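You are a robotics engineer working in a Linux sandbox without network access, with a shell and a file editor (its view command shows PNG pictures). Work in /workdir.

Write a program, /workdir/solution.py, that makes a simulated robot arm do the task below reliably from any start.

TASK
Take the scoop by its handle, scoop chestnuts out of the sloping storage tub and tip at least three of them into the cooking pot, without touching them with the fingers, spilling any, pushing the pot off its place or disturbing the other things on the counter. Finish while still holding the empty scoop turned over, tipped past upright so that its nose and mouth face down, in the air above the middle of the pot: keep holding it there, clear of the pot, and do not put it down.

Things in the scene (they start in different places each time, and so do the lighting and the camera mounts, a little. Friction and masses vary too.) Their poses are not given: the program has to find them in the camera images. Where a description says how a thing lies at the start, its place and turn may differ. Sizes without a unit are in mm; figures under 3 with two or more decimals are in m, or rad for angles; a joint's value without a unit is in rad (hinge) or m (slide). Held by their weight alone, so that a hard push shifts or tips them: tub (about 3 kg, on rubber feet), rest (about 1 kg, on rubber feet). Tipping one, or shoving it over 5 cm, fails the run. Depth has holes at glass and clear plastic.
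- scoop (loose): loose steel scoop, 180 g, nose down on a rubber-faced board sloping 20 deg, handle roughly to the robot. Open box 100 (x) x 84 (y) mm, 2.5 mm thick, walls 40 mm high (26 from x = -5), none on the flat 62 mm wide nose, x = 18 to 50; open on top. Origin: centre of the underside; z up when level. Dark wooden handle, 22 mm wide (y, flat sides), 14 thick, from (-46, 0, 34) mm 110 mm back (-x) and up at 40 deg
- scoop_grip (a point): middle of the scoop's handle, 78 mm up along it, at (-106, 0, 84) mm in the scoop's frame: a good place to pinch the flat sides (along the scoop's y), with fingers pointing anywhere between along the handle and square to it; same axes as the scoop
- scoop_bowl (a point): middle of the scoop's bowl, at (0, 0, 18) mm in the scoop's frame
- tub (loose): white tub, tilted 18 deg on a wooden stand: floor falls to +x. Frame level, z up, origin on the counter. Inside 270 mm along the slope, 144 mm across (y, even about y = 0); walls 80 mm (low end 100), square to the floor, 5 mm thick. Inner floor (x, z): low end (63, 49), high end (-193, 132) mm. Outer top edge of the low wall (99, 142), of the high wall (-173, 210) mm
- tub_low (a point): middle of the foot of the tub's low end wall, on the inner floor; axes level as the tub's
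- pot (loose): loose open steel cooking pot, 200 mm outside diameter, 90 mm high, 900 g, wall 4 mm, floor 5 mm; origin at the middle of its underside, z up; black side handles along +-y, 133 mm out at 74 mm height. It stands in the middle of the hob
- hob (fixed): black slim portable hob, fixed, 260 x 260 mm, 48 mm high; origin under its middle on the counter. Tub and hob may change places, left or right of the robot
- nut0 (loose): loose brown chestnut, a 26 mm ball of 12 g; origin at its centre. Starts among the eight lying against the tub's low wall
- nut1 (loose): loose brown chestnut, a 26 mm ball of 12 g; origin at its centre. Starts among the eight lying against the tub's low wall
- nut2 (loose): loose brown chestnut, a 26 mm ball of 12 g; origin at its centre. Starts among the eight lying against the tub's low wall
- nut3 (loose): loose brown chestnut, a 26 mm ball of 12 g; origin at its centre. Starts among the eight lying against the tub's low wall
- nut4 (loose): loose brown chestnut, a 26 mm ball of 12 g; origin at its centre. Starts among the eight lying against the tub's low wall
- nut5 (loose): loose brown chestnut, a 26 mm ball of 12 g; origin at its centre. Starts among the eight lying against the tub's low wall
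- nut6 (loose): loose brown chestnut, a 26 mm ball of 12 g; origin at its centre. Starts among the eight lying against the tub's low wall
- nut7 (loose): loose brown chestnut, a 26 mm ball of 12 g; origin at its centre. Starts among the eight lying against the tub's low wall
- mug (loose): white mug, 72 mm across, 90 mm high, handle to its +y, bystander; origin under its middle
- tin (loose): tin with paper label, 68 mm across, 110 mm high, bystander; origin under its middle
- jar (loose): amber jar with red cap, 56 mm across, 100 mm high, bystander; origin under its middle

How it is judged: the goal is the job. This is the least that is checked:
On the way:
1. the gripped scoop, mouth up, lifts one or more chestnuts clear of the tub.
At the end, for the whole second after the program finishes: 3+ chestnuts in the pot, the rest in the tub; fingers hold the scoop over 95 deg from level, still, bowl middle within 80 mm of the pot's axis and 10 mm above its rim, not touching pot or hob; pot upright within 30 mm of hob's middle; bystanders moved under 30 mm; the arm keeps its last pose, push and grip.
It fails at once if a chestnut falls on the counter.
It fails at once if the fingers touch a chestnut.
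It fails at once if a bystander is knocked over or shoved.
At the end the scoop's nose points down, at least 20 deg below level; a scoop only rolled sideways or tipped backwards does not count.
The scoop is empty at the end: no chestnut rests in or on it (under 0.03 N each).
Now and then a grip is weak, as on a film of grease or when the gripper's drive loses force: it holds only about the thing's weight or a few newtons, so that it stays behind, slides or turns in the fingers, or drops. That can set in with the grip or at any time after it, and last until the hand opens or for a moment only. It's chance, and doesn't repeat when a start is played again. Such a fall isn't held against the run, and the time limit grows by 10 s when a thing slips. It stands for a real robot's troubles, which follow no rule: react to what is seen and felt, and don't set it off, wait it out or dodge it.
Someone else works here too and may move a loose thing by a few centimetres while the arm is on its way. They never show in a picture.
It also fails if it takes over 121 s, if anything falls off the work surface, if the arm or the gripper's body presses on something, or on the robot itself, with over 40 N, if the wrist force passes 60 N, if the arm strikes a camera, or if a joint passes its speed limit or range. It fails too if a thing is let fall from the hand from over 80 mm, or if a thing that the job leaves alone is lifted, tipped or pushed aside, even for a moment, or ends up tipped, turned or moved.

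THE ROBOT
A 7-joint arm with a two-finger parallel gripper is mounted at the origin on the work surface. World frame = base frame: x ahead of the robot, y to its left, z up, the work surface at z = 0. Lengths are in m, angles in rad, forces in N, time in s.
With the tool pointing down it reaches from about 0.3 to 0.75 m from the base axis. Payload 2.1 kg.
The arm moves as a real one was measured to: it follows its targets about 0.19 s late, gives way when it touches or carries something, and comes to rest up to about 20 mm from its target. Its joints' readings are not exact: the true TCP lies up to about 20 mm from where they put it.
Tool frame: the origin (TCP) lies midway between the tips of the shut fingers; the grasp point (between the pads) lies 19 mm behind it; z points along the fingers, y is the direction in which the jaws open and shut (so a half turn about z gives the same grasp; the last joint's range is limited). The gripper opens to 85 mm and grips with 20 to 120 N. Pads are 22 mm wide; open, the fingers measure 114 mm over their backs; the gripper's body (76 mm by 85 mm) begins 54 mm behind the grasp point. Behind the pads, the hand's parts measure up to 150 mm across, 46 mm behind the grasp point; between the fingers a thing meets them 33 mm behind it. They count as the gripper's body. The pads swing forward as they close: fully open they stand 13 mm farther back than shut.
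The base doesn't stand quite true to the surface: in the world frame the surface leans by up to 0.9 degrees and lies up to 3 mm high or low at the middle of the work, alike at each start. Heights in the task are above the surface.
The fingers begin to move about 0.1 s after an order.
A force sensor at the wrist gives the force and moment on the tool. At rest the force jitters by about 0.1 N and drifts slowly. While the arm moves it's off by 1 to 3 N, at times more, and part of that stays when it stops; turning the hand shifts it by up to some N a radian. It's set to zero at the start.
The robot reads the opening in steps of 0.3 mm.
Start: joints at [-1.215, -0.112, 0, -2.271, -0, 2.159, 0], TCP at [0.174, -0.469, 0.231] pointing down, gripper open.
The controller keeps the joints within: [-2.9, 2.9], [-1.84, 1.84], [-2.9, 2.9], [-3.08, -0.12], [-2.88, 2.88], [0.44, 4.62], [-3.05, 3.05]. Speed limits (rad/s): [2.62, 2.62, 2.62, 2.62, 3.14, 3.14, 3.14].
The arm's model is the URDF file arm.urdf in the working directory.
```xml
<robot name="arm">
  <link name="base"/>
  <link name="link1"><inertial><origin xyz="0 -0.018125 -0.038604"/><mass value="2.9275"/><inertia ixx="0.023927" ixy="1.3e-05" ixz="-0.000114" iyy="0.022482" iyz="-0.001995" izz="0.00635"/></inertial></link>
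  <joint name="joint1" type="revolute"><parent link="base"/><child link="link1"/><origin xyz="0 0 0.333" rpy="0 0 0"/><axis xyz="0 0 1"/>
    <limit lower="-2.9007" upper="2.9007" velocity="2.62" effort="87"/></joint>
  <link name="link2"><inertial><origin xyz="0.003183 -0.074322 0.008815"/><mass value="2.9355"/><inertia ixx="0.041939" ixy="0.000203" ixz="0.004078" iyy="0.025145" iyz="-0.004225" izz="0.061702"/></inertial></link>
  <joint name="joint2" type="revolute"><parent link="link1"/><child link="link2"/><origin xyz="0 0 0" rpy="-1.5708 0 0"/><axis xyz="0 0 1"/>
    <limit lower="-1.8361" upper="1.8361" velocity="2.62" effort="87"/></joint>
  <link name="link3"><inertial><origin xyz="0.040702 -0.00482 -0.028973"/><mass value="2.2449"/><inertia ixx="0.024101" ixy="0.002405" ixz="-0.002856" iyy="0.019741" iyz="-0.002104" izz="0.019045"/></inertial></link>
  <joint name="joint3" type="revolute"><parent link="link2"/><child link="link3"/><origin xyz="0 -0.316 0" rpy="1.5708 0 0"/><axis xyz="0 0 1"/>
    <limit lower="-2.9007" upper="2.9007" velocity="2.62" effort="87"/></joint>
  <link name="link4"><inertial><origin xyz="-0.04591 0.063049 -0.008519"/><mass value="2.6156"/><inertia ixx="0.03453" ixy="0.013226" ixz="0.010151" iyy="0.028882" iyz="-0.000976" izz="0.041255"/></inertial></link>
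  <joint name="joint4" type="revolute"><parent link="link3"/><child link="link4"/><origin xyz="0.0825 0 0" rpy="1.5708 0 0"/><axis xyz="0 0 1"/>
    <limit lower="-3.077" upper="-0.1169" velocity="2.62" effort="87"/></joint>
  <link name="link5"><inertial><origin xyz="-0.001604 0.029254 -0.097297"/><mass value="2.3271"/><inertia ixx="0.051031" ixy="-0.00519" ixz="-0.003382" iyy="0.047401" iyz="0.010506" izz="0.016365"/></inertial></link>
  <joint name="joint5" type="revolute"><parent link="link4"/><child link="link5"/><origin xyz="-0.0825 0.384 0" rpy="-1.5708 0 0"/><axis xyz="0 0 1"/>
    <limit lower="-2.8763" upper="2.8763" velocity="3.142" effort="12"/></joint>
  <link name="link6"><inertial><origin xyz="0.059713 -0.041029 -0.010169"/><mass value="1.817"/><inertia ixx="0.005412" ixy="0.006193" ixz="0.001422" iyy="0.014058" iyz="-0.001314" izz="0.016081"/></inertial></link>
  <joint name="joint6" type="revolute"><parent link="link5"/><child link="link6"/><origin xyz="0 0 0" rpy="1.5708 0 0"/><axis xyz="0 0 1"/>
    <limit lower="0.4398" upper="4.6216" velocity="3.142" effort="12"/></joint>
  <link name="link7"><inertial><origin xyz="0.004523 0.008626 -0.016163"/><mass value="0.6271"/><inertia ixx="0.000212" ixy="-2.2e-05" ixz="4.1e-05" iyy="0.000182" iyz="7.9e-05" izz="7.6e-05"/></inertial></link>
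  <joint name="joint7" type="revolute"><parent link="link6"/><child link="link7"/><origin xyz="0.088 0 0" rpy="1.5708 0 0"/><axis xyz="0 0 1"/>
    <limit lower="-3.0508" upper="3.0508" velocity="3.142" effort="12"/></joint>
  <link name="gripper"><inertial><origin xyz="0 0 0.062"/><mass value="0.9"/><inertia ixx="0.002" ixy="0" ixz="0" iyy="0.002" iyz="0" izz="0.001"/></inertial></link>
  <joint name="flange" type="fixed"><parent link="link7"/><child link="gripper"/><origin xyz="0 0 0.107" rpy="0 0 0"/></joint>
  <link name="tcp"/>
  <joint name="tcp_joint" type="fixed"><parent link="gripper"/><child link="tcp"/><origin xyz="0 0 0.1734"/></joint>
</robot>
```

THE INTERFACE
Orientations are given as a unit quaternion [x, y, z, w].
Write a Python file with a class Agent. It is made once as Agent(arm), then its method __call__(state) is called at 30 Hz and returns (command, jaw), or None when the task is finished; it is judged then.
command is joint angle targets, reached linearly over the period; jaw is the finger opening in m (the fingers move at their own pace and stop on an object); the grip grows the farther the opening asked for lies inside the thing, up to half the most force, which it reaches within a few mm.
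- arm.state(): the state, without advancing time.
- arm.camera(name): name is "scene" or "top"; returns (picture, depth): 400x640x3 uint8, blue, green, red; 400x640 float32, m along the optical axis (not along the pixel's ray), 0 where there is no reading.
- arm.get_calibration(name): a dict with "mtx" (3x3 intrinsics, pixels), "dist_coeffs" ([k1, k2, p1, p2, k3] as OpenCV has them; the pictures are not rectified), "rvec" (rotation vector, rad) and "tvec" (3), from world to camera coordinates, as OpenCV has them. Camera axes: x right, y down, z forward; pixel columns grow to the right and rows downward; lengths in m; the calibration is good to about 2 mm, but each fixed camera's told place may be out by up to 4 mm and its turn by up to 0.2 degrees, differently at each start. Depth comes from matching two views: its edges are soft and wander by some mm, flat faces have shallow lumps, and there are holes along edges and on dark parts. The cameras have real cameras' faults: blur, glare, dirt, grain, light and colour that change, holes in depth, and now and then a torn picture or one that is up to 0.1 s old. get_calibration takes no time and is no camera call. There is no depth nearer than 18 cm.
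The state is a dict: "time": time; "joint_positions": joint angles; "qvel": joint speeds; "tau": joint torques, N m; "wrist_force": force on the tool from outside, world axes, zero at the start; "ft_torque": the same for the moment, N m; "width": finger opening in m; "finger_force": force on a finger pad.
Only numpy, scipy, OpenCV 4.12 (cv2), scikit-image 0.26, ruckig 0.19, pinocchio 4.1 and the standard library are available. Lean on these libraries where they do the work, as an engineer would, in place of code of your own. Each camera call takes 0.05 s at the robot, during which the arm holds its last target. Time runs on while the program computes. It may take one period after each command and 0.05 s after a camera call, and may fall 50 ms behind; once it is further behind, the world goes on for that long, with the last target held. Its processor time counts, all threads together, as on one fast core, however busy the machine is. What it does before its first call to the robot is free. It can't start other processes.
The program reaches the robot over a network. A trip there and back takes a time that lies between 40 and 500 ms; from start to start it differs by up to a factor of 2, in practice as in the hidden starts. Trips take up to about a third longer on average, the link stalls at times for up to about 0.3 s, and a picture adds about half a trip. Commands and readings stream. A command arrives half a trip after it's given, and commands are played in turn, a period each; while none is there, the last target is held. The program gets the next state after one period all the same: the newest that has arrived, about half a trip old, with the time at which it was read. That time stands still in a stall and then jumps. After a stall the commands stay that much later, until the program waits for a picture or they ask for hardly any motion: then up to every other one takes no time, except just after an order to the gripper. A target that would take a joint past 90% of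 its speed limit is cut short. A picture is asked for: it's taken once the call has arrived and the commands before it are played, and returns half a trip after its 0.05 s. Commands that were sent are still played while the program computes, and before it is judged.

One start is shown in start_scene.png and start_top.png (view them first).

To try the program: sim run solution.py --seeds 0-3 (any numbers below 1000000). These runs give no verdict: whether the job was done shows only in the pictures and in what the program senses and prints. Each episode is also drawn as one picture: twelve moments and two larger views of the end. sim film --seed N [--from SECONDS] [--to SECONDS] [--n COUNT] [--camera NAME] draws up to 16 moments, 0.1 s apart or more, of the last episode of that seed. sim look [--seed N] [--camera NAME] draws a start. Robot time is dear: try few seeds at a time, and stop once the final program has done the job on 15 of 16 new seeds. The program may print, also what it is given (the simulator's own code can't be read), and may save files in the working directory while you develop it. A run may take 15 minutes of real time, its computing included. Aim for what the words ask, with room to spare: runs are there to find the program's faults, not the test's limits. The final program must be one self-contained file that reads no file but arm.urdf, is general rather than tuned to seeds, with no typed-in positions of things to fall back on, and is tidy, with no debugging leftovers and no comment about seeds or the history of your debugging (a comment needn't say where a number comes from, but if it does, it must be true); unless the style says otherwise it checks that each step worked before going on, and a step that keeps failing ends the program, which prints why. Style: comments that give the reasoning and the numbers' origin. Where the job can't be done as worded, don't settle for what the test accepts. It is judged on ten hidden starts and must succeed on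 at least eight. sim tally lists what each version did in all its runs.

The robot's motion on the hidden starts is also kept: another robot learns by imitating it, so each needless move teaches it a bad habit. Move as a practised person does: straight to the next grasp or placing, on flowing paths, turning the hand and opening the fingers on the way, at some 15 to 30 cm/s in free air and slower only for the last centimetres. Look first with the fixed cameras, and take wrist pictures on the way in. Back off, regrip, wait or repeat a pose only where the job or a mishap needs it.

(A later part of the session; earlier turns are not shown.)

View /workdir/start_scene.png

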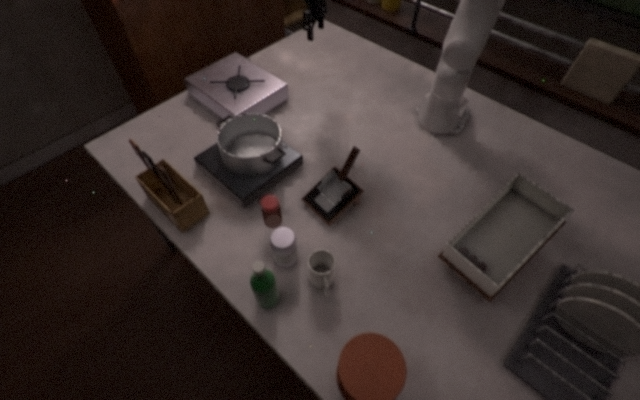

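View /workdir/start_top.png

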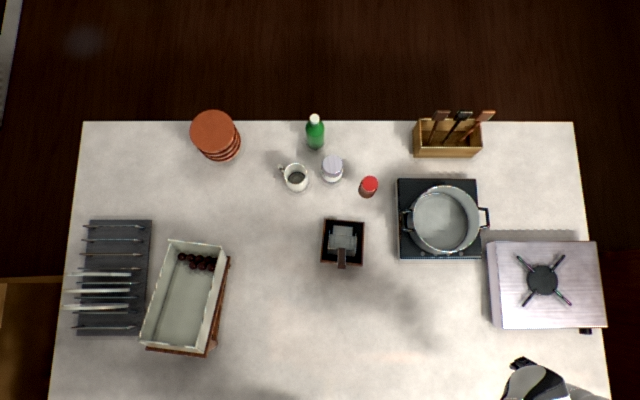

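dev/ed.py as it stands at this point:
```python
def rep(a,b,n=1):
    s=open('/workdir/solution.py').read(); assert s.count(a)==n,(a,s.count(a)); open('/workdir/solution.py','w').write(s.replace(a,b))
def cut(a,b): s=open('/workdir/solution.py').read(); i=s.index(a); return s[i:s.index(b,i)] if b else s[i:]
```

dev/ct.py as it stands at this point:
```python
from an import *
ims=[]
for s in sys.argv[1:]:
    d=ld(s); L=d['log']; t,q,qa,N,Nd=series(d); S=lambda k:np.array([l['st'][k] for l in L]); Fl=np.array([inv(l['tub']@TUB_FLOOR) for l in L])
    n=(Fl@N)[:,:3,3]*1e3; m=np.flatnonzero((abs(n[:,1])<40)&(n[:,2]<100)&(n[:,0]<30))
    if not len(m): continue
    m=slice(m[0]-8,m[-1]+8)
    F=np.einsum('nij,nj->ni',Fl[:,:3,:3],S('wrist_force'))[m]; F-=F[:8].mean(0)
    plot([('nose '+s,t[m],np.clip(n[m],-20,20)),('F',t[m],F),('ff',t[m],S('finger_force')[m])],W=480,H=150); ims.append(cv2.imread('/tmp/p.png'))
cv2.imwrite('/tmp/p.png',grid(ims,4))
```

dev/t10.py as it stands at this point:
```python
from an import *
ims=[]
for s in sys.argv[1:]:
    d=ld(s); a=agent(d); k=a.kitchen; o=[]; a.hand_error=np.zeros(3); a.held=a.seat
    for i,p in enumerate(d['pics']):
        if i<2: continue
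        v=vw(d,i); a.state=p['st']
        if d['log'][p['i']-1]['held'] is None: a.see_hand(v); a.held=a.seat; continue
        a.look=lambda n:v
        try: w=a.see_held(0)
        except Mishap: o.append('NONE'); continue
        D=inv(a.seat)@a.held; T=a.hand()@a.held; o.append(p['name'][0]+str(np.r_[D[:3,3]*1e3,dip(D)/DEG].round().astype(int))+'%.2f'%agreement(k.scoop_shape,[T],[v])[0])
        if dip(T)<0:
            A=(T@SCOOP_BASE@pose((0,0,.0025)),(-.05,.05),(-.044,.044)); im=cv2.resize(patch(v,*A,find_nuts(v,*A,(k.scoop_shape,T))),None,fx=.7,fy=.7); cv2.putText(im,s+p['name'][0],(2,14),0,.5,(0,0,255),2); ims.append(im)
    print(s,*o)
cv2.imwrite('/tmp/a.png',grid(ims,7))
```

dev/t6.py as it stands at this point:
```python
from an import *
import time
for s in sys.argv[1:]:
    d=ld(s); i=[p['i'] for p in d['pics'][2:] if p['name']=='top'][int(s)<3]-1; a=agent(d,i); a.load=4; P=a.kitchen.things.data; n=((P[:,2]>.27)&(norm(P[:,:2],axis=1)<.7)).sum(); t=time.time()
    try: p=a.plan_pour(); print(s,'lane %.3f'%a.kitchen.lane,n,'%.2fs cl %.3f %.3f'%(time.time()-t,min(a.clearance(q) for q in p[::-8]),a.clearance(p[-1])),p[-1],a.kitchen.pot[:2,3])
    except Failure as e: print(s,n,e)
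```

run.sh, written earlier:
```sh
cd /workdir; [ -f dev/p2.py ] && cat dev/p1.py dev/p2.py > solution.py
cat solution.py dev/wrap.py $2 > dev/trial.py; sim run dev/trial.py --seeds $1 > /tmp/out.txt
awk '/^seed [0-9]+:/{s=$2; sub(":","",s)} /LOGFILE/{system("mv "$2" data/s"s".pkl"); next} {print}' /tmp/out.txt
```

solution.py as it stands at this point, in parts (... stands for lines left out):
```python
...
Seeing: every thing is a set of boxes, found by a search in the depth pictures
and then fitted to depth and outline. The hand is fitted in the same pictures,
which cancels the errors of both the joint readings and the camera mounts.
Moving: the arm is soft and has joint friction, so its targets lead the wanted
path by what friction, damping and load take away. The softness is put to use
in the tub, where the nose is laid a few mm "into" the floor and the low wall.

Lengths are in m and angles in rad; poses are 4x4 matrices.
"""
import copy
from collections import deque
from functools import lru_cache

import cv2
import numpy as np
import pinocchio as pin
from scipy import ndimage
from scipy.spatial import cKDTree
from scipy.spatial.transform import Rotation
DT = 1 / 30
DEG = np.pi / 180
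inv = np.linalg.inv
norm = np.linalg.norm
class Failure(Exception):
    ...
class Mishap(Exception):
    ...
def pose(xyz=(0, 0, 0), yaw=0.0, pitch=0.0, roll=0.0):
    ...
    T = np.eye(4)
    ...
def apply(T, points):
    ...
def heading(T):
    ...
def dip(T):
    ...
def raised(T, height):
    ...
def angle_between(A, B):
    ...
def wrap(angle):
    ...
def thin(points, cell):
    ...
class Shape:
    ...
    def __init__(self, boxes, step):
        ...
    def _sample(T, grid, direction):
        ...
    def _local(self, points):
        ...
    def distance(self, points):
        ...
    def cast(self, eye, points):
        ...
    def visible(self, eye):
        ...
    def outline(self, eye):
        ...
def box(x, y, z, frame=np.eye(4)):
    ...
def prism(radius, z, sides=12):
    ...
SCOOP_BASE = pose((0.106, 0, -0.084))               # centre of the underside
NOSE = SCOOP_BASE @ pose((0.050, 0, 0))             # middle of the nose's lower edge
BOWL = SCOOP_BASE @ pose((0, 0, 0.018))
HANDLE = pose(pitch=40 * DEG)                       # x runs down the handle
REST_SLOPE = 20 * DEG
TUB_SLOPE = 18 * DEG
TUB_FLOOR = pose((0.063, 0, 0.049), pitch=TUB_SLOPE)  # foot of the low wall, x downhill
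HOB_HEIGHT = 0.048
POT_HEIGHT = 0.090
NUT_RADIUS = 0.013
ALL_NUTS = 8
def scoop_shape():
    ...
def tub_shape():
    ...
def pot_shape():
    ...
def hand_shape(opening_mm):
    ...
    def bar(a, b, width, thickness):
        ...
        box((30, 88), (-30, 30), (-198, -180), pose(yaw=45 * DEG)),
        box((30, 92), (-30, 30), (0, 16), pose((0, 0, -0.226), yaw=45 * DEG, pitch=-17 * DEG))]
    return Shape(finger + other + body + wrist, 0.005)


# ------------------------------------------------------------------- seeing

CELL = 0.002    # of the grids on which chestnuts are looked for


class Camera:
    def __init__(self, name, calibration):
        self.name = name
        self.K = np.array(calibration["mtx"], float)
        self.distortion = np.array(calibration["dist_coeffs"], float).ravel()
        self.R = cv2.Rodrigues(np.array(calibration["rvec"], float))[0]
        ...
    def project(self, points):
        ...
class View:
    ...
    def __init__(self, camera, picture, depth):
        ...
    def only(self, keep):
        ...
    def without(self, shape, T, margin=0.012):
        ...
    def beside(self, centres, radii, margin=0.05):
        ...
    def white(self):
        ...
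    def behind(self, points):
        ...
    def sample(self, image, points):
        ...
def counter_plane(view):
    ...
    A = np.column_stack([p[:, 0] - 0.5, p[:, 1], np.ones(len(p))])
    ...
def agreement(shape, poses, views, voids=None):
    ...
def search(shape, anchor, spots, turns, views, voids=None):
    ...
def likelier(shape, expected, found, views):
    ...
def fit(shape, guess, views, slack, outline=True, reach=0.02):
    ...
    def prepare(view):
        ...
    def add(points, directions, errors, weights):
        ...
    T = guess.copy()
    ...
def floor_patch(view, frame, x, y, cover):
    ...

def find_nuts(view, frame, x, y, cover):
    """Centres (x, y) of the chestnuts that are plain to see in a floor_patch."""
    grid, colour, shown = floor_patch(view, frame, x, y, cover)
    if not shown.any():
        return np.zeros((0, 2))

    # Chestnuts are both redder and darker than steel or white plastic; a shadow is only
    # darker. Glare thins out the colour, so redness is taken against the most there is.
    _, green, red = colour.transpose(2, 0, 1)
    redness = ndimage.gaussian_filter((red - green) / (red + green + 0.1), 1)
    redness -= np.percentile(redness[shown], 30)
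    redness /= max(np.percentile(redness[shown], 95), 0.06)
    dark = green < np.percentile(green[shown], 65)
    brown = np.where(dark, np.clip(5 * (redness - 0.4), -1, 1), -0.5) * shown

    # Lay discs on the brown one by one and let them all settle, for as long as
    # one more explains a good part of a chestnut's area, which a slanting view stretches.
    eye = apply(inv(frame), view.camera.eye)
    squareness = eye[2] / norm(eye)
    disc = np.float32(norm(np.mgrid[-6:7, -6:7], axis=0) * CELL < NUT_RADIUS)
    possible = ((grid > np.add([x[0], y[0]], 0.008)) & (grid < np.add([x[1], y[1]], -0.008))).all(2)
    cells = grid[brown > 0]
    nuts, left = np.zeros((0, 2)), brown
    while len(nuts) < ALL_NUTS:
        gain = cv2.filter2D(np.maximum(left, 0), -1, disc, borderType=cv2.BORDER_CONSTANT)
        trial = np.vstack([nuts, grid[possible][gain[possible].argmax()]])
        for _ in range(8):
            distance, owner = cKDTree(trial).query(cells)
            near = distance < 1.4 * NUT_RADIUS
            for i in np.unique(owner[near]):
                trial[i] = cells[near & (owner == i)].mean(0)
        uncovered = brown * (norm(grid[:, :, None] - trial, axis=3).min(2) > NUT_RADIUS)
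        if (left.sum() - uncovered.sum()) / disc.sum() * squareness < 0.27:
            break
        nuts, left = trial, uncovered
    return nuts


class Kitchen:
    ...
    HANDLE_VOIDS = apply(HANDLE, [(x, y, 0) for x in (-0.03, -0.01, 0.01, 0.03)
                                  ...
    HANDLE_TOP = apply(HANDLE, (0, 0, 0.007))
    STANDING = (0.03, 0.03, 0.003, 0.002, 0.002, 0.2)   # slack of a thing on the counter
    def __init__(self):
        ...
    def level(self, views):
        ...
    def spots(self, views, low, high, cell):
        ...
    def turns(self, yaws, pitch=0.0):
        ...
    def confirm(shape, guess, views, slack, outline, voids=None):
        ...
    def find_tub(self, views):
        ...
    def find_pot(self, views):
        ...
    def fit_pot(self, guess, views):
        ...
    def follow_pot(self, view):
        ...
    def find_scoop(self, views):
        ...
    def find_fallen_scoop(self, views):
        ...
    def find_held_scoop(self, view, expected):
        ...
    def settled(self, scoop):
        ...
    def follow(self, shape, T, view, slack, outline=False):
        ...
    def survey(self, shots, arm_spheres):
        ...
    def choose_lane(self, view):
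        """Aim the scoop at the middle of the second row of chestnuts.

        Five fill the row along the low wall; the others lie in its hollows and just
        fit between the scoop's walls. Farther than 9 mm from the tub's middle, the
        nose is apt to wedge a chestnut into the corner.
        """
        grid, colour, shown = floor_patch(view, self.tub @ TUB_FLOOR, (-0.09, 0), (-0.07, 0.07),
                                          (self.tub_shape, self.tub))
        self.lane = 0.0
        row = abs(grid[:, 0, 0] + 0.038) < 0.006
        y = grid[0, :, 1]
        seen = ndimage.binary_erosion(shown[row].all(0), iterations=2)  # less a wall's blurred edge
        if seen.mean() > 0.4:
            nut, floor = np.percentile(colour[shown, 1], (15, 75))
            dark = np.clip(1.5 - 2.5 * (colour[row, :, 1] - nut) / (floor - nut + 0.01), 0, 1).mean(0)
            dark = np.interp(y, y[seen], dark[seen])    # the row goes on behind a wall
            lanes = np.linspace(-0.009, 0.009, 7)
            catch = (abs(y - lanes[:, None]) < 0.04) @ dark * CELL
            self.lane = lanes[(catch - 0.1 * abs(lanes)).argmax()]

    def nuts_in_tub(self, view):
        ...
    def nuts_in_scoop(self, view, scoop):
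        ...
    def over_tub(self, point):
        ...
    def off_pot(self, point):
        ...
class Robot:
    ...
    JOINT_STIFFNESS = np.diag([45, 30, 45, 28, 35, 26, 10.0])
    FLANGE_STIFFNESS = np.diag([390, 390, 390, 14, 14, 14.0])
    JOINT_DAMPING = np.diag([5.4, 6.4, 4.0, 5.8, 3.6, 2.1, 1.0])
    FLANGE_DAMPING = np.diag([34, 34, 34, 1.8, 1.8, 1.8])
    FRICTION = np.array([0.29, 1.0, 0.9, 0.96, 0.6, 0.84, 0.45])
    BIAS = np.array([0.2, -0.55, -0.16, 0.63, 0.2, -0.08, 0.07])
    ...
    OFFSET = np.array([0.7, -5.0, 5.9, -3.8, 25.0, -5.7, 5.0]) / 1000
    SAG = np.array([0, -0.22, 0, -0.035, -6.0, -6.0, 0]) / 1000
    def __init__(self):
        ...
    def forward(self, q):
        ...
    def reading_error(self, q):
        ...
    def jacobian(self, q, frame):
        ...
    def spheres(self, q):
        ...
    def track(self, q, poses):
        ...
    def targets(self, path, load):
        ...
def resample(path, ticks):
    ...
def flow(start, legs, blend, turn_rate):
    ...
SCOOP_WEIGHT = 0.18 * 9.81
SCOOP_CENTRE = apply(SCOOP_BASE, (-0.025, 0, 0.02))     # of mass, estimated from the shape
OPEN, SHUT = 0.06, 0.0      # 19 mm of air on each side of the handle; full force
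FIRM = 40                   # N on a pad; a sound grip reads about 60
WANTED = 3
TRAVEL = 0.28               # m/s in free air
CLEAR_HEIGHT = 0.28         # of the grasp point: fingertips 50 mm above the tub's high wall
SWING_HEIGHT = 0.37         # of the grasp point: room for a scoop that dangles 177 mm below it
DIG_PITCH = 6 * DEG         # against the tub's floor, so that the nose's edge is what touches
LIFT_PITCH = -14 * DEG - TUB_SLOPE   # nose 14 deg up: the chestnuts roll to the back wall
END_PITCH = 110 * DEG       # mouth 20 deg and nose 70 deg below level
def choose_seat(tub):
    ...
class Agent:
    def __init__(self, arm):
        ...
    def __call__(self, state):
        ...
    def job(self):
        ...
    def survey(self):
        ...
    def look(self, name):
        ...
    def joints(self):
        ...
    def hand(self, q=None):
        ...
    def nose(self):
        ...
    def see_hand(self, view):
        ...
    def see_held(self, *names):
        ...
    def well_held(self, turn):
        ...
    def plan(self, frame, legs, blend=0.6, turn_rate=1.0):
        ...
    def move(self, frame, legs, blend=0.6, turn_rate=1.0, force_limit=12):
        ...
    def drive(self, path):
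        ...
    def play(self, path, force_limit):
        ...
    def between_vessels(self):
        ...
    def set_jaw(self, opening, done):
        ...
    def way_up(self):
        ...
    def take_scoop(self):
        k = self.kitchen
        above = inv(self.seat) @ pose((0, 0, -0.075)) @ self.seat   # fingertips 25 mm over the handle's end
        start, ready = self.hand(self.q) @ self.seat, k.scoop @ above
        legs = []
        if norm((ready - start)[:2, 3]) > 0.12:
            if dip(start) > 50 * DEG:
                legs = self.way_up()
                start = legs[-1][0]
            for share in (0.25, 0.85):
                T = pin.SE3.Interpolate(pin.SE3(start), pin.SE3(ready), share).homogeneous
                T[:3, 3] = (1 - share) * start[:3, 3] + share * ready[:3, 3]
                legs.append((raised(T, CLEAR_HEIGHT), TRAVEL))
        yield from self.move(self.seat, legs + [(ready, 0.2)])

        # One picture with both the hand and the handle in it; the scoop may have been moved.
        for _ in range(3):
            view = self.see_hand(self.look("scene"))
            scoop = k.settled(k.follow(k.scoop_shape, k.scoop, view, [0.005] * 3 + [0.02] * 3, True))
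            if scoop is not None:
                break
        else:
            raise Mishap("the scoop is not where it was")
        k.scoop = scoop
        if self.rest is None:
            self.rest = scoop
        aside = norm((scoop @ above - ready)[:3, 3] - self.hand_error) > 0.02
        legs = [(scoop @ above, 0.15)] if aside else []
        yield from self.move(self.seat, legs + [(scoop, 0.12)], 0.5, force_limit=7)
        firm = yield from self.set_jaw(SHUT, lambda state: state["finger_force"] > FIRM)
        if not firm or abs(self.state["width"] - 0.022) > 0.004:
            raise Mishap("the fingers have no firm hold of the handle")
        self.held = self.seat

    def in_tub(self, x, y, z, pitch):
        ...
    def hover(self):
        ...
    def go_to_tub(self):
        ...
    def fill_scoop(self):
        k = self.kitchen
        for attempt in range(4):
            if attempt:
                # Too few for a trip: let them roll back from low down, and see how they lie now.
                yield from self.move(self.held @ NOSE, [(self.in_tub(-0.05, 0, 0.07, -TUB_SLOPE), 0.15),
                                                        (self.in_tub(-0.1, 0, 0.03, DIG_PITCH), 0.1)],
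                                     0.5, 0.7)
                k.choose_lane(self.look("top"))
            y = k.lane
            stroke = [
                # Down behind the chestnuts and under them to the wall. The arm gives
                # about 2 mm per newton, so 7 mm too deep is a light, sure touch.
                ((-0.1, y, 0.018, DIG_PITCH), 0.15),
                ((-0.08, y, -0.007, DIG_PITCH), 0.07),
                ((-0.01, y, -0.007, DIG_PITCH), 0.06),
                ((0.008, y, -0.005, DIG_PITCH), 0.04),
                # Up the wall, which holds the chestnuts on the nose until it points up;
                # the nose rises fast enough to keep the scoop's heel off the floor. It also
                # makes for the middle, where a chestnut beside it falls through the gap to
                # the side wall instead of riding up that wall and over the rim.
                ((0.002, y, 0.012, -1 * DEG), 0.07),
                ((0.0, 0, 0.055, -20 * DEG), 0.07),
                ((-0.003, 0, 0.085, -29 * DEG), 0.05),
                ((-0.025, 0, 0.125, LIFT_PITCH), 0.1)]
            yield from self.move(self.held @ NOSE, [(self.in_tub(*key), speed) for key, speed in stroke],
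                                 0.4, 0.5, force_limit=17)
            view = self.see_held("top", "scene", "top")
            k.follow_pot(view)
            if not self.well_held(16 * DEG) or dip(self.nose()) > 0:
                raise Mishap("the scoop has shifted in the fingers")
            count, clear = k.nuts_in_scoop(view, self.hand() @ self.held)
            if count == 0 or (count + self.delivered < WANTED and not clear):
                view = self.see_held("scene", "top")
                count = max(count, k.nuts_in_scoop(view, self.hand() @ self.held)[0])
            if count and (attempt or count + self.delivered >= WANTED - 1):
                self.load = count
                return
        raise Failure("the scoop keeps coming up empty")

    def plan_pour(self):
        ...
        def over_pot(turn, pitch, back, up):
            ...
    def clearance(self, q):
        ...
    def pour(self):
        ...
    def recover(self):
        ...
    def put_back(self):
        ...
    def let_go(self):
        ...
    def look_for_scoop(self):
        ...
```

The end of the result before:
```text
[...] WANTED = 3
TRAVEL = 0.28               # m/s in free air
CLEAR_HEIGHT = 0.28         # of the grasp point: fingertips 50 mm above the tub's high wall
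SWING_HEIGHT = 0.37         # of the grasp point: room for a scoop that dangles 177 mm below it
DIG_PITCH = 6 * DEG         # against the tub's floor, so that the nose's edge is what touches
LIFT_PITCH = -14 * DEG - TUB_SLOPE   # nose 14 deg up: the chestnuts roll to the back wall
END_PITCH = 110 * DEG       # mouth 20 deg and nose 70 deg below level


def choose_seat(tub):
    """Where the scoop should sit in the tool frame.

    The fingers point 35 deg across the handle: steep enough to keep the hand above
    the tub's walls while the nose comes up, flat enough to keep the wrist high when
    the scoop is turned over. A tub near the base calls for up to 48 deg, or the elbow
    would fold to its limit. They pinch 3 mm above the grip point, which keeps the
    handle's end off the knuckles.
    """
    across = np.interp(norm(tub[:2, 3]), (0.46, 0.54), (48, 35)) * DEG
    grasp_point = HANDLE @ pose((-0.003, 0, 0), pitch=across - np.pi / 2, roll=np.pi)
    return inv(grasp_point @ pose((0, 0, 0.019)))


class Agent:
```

```bash
cd /workdir/dev; python - <<'E'
from ed import *
rep("        above = inv(self.seat) @ pose((0, 0, -0.075)) @ self.seat   # fingertips 25 mm over the handle's end\n","        # Drawn back along the fingers, so that their tips are 25 mm over the handle's end.\n        above = inv(self.seat) @ pose((0, 0, -0.075)) @ self.seat\n")
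rep('''            yield from self.move(self.held @ NOSE, [(self.in_tub(*key), speed) for key, speed in stroke],
                                 0.4, 0.5, force_limit=17)''','''            legs = [(self.in_tub(*key), speed) for key, speed in stroke]
            # Wedging under a chestnut can take up to 15 N for a moment.
            yield from self.move(self.held @ NOSE, legs, blend=0.4, turn_rate=0.5, force_limit=18)''')
rep("Lengths are in m and angles in rad; poses","Unless noted, lengths are in m and angles in rad; poses")
E
cd ..; sim run solution.py --seeds 1000-1015 | sed 's/peaks (.*limit)//' | tee /tmp/final.txt | grep -v "drawn\|printed"; cat > dev/ends.py <<'E'
import cv2,re,numpy as np
F=re.findall(r'seed (\d+) drawn, picture: (\S+)',open('/tmp/final.txt').read()); ims=[]
for s,f in F:
    im=cv2.imread(f)[675:]; im=np.hstack([im[110:375,20:590],im[30:295,650:1190]]); im=cv2.resize(im,None,fx=1.5,fy=1.5,interpolation=cv2.INTER_CUBIC); cv2.putText(im,s,(4,24),0,.8,(0,255,255),2); ims.append(im)
for i in range(0,len(ims),4): cv2.imwrite('/tmp/e%d.png'%(i//4),np.vstack(ims[i:i+4]))
print(len(ims))
E
python dev/ends.py
```

```text
seed 1000: ran (25.32 s, 0.98 s of it while the program computed)
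  : {'wrist_N': 10.37, 'joint_speed': 0.31}
    Done: at least 5 chestnuts tipped into the pot.
seed 1001: ran (25.07 s, 1.03 s of it while the program computed)
  : {'wrist_N': 13.78, 'joint_speed': 0.31}
    Done: at least 4 chestnuts tipped into the pot.
seed 1002: ran (24.91 s, 1.07 s of it while the program computed)
  : {'wrist_N': 13.41, 'joint_speed': 0.32}
    Done: at least 4 chestnuts tipped into the pot.
seed 1003: ran (30.91 s, 1.24 s of it while the program computed)
  : {'wrist_N': 10.78, 'joint_speed': 0.32}
    At 7.3 s: the grip went weak.
    Done: at least 4 chestnuts tipped into the pot.
seed 1004: ran (24.54 s, 0.93 s of it while the program computed)
  : {'wrist_N': 10.07, 'joint_speed': 0.33}
    Done: at least 4 chestnuts tipped into the pot.
seed 1005: ran (25.08 s, 1.0 s of it while the program computed)
  : {'wrist_N': 11.54, 'joint_speed': 0.34}
    Done: at least 3 chestnuts tipped into the pot.
seed 1006: ran (38.37 s, 1.2 s of it while the program computed)
  : {'wrist_N': 13.5, 'joint_speed': 0.36}
    Done: at least 4 chestnuts tipped into the pot.
seed 1007: ran (41.93 s, 1.36 s of it while the program computed)
  : {'wrist_N': 13.41, 'joint_speed': 0.46}
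    Stopped: the scoop keeps coming up empty
seed 1008: ran (25.36 s, 1.0 s of it while the program computed)
  : {'wrist_N': 10.96, 'joint_speed': 0.31}
    Done: at least 4 chestnuts tipped into the pot.
seed 1009: ran (25.17 s, 1.01 s of it while the program computed)
  : {'wrist_N': 9.68, 'joint_speed': 0.3}
    Done: at least 4 chestnuts tipped into the pot.
seed 1010: ran (24.72 s, 0.95 s of it while the program computed)
  : {'wrist_N': 14.79, 'joint_speed': 0.31}
    Done: at least 3 chestnuts tipped into the pot.
seed 1011: ran (77.8 s, 1.88 s of it while the program computed)
  : {'wrist_N': 6.92, 'joint_speed': 0.43}
    At 16.8 s: the scoop has shifted in the fingers.
    At 29.1 s: the grip went weak.
    Done: at least 4 chestnuts tipped into the pot.
seed 1012: ran (39.66 s, 1.1 s of it while the program computed)
  : {'wrist_N': 14.13, 'joint_speed': 0.41}
    Done: at least 4 chestnuts tipped into the pot.
seed 1013: ran (24.89 s, 0.84 s of it while the program computed)
  : {'wrist_N': 8.03, 'joint_speed': 0.39}
    Done: at least 4 chestnuts tipped into the pot.
seed 1014: ran (24.67 s, 1.02 s of it while the program computed)
  : {'wrist_N': 7.43, 'joint_speed': 0.32}
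    Done: at least 4 chestnuts tipped into the pot.
seed 1015: ran (26.44 s, 0.82 s of it while the program computed)
  : {'wrist_N': 12.38, 'joint_speed': 0.32}
    Done: at least 3 chestnuts tipped into the pot.
16 run
16
```

```bash
cd /workdir; export OMP_NUM_THREADS=1 OPENBLAS_NUM_THREADS=1; cp $(grep "1011 drawn" /tmp/final.txt | awk '{print $NF}') /tmp/c.png; sim film --seed 1011 --from 15 --to 72 --n 16 --camera top; bash dev/run.sh 1006,1007,1012 | grep -v drawn | sed 's/peaks (.*limit)//'; python dev/an.py 1007 1006 1012; python dev/ct.py 1007 1006 1012
```

View /tmp/a.png

View /tmp/c.png

```text
picture: /workdir/pics/part_2_1011.png
seed 1006: ran (23.75 s, 1.01 s of it while the program computed)
  : {'wrist_N': 11.76, 'joint_speed': 0.33}
  printed:
    hand [1.  5.3 4. ]
    9.5 scene hand [1.2 4.1 2.7] held [0.9 2.4 2. ] [ 0.5  1.2 -0.2] sc 0.58 dip 25 offpot 472 ff 59
    15.4 top hand [-1.8  7.3  5.6] held [ 2.4 -3.  -1.2] [-0.5  1.2 -0.4] sc 0.57 dip -14 offpot 482 ff 68
    load 3 lane -0.009 pour clear 0.130 186 [ 0.92  0.46 -0.02 -1.96 -1.47  1.41 -0.73]
    22.2 top hand [-0.7  6.1  2.6] held [-4.4  3.5  1.3] [-0.1  2.1 -0.2] sc 0.71 dip 110 offpot 8 ff 68
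    Done: at least 3 chestnuts tipped into the pot.
seed 1007: ran (41.98 s, 1.39 s of it while the program computed)
  : {'wrist_N': 13.85, 'joint_speed': 0.46}
  printed:
    hand [1.3 2.5 1.5]
    10.1 scene hand [1.3 2.5 1.5] UNSEEN held [-2.2  2.5  3.6] [-0.1  0.6  0.2] sc 0.43 dip 24 offpot 731 ff 59
    16.0 top hand [-2.5  4.3  2.4] held [-0.7 -1.2  2.1] [-0.3  1.   0.1] sc 0.54 dip -14 offpot 740 ff 61
    16.5 scene hand [-1.3  3.5  1.4] held [-2.3  1.6  2. ] [-0.   1.1  0.3] sc 0.58 dip -14 offpot 739 ff 61
    24.0 top hand [-2.3  4.4  4.1] held [-0.6 -1.9 -1.5] [-0.2  2.5  0.1] sc 0.50 dip -13 offpot 743 ff 67
    24.6 scene hand [-1.1  3.3  0.6] held [-3.   2.3  0.7] [-0.1  2.6  0.2] sc 0.50 dip -13 offpot 739 ff 67
    32.0 top hand [-2.8  5.2  3.9] held [-1.4 -2.6 -1.4] [0.1 3.  0.1] sc 0.48 dip -14 offpot 742 ff 69
    32.5 scene hand [-0.7  3.2 -0.5] held [-3.2  0.6  1. ] [0.2 2.9 0.3] sc 0.57 dip -14 offpot 740 ff 69
    39.9 top hand [-2.3  4.5  3.4] held [ 1.1 -1.5  0.4] [-0.1  5.7  0.2] sc 0.45 dip -12 offpot 741 ff 71
    40.5 scene hand [-0.9  2.2 -0.6] held [-2.6  1.4  2.6] [0.1 5.1 0.3] sc 0.49 dip -12 offpot 739 ff 71
    Stopped: the scoop keeps coming up empty
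seed 1012: ran (39.63 s, 1.11 s of it while the program computed)
  : {'wrist_N': 14.54, 'joint_speed': 0.41}
  printed:
    hand [-3.4  0.1  3.5]
    10.4 scene hand [-3.4  0.1  3.5] UNSEEN held [-1.1 -0.3  0.2] [0.2 0.1 0.3] sc 0.56 dip 23 offpot 616 ff 58
    16.1 top hand [-5.5  0.9  3.6] held [-5.9 -0.4 -5.7] [-0.1 -1.  -0. ] sc 0.50 dip -16 offpot 587 ff 65
    load 2 lane -0.006 pour clear 0.218 150 [ 0.77  0.63 -0.02 -1.08 -0.59  1.38 -1.1 ]
    25.3 scene hand [-5.5  0.9  3.6] UNSEEN held [ 1.8  0.2 -0.1] [0.  1.  0.3] sc 0.57 dip 25 offpot 613 ff 65
    31.0 top hand [-6.2  0.8  3.2] held [-3.9 -0.2 -3.6] [-0.3  1.7 -0.1] sc 0.55 dip -14 offpot 588 ff 69
    load 2 lane 0.0 pour clear 0.048 197 [ 1.31  0.63 -0.14 -1.8  -1.54  1.38 -0.73]
    38.1 top hand [-4.1  0.2  1. ] held [-7.1  1.5 -1.5] [0.  3.5 0.6] sc 0.72 dip 111 offpot 2 ff 69
    Done: at least 4 chestnuts tipped into the pot.
3 run
```

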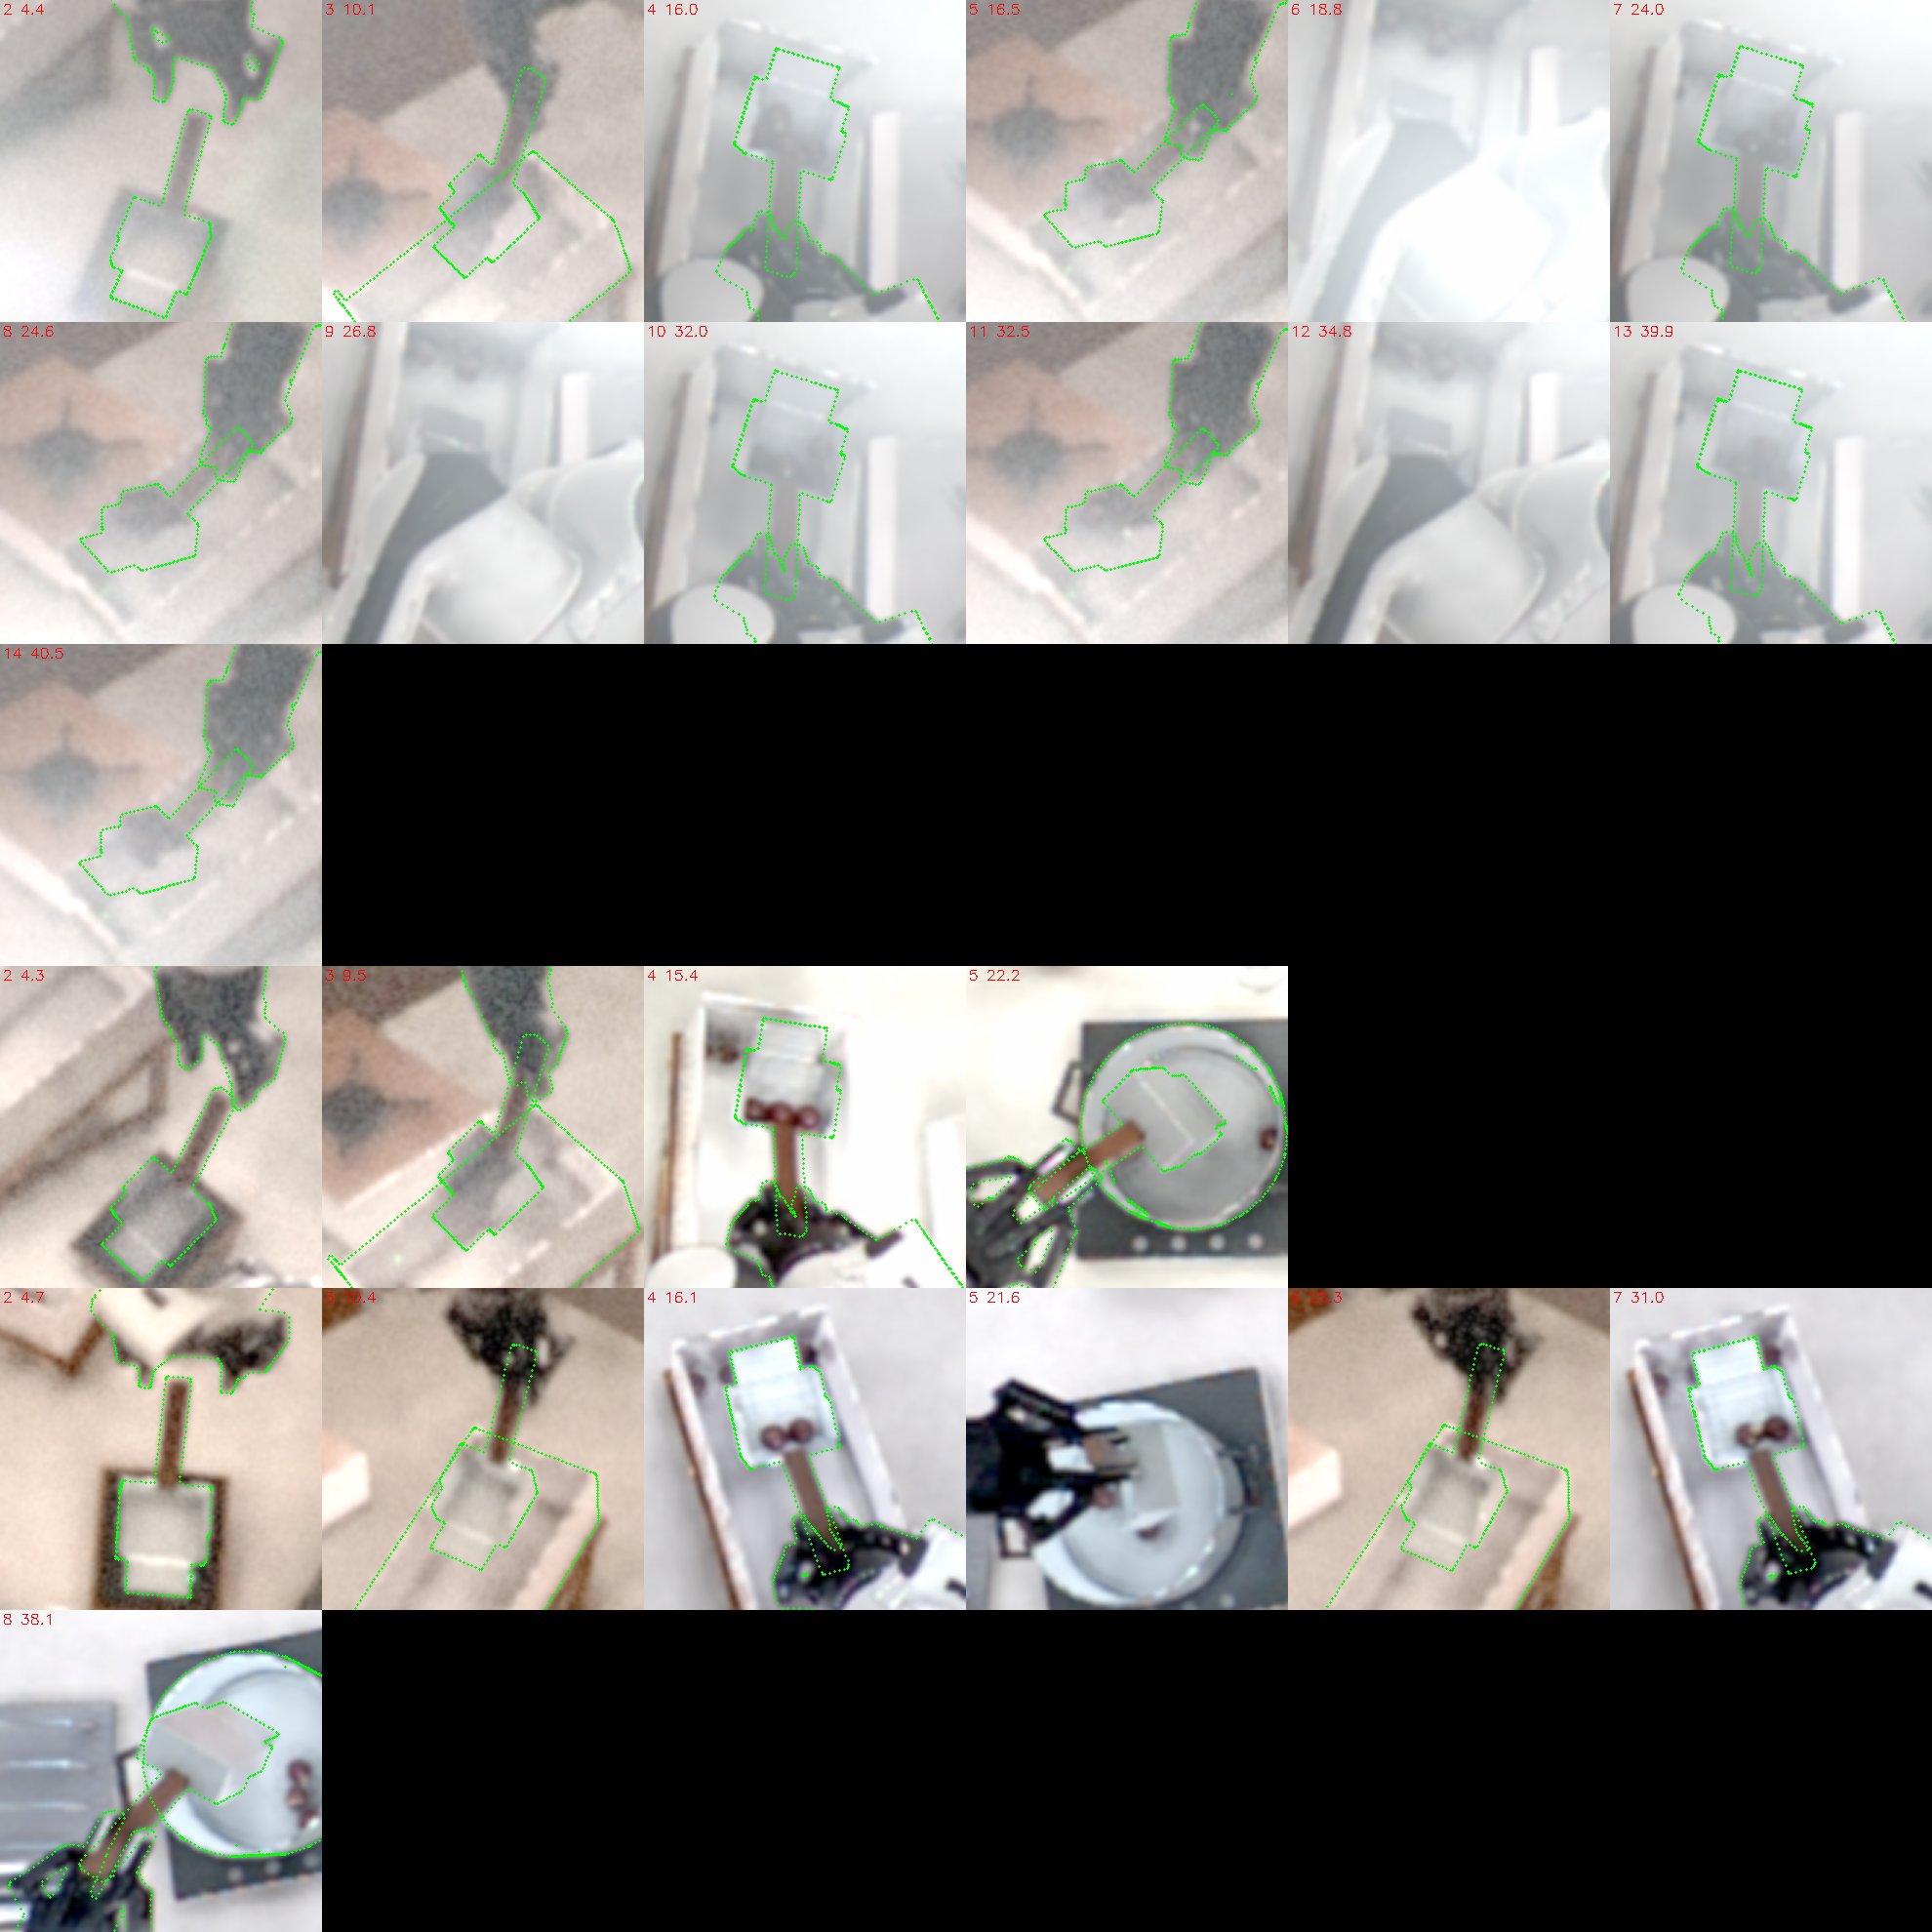

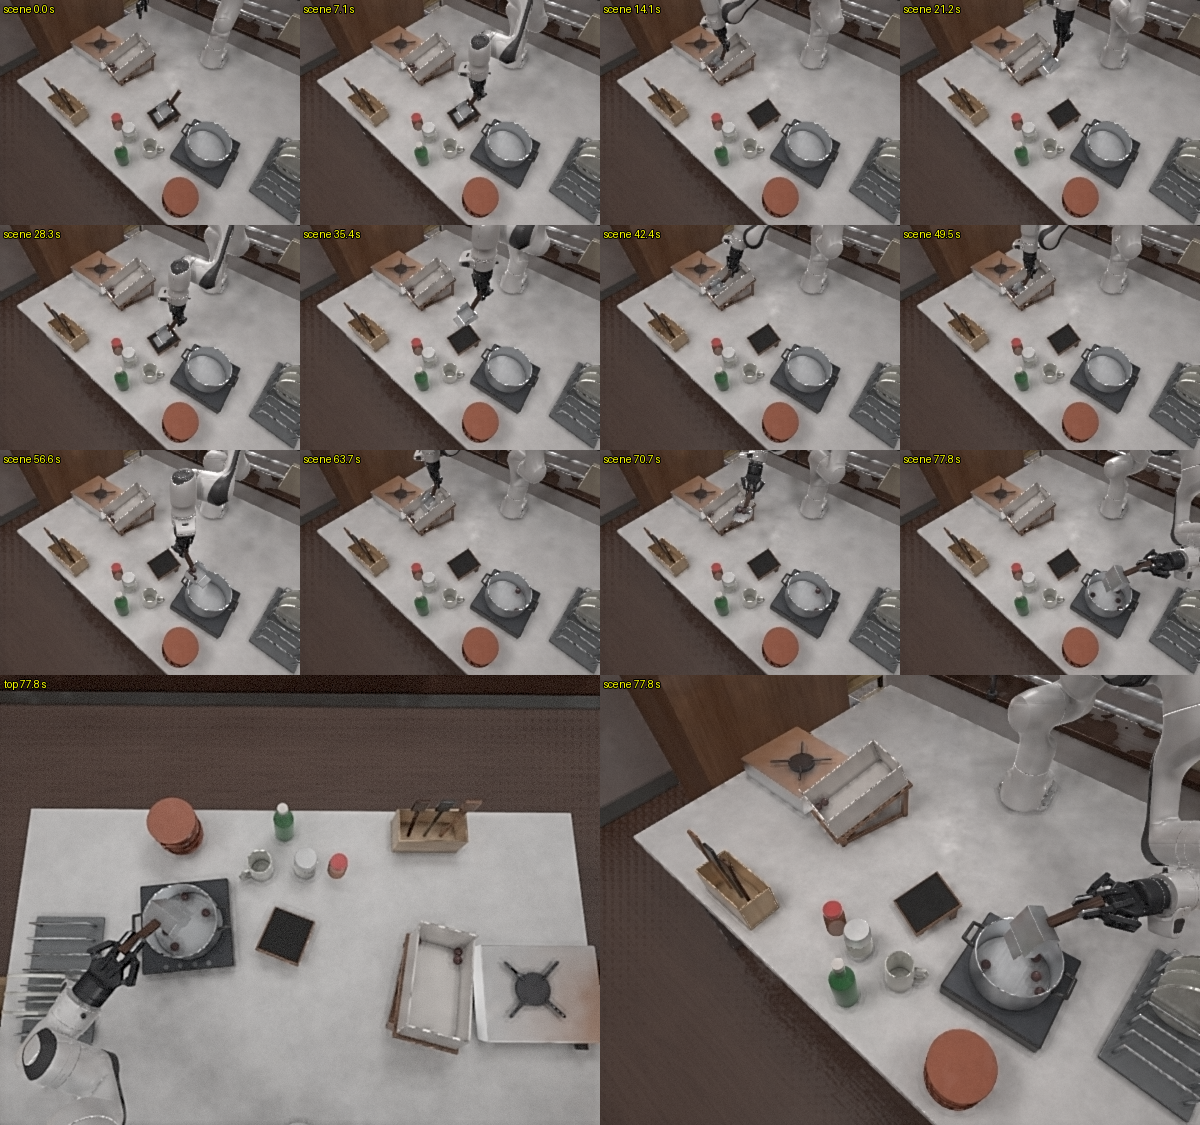

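```bash
cd /workdir/dev; export OMP_NUM_THREADS=1 OPENBLAS_NUM_THREADS=1; python - <<'E'
from ed import *
rep("np.linspace(-0.009, 0.009, 7)","np.array([-0.012, 0, 0.012])"); rep("Farther than 9 mm from the tub's middle, the\n        nose is apt to wedge a chestnut into the corner.","The hollows are half a chestnut off the tub's\n        middle; farther out, the nose would wedge a chestnut into the corner.")
rep("(catch - 0.1 * abs(lanes))","(catch - 0.03 * abs(lanes))")
rep(cut("    # Chestnuts are both","    redness -= np.perc"),'''    # Glare is a bright veil over everything: take it off and restore the contrast.
    _, green, red = colour.transpose(2, 0, 1)
    darkest, bright = np.percentile(green[shown], (3, 80))
    if darkest > VEILED:
        tint = np.median((red - green)[shown & (green >= np.median(green[shown]))])
        green, red = (np.maximum(0.15 + 0.6 * (c - darkest) / max(bright - darkest, 0.05), 0)
                      for c in (green, red - tint))

    # Chestnuts are both redder and darker than steel or white plastic; a shadow is only darker.
    redness = ndimage.gaussian_filter((red - green) / (red + green + 0.1), 1)
''')
rep("3) < 0.25","3) < VEILED")
rep("are looked for\n","are looked for\nVEILED = 0.25   # of the counter's brightness: without glare, chestnuts are darker\n")
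E
cd ..; sed -i "s/print(s,\*o)/print(s,k.lane,end=' | ')/" dev/t10.py; python dev/t10.py 1007 1006 1012 11 22 41 32 9 39 42 21 5 13 18 16;  python dev/t6.py $(seq 0 20) 2>&1 | cut -c1-15 | tr '\n' ' '
```

View /tmp/a.png

```text
1007 -0.012 | 1006 -0.012 | 1012 -0.012 | 11 -0.012 | 22 -0.012 | 41 -0.012 | 32 -0.012 | 9 -0.012 | 39 -0.012 | 42 -0.012 | 21 -0.012 | 5 -0.012 | 13 -0.012 | 18 -0.012 | 16 -0.012 | 0 lane -0.012 0 1 lane -0.012 0 2 lane -0.012 0 3 lane -0.012 0 4 lane -0.012 0 5 lane -0.012 0 6 lane -0.012 0 7 lane -0.012 0 8 lane -0.012 0 9 lane -0.012 0 10 lane -0.012  11 lane -0.012  12 lane -0.012  13 lane -0.012  14 lane -0.012  15 lane -0.012  16 lane -0.012  17 lane -0.012  18 lane -0.012  19 lane -0.012  20 lane -0.012
```

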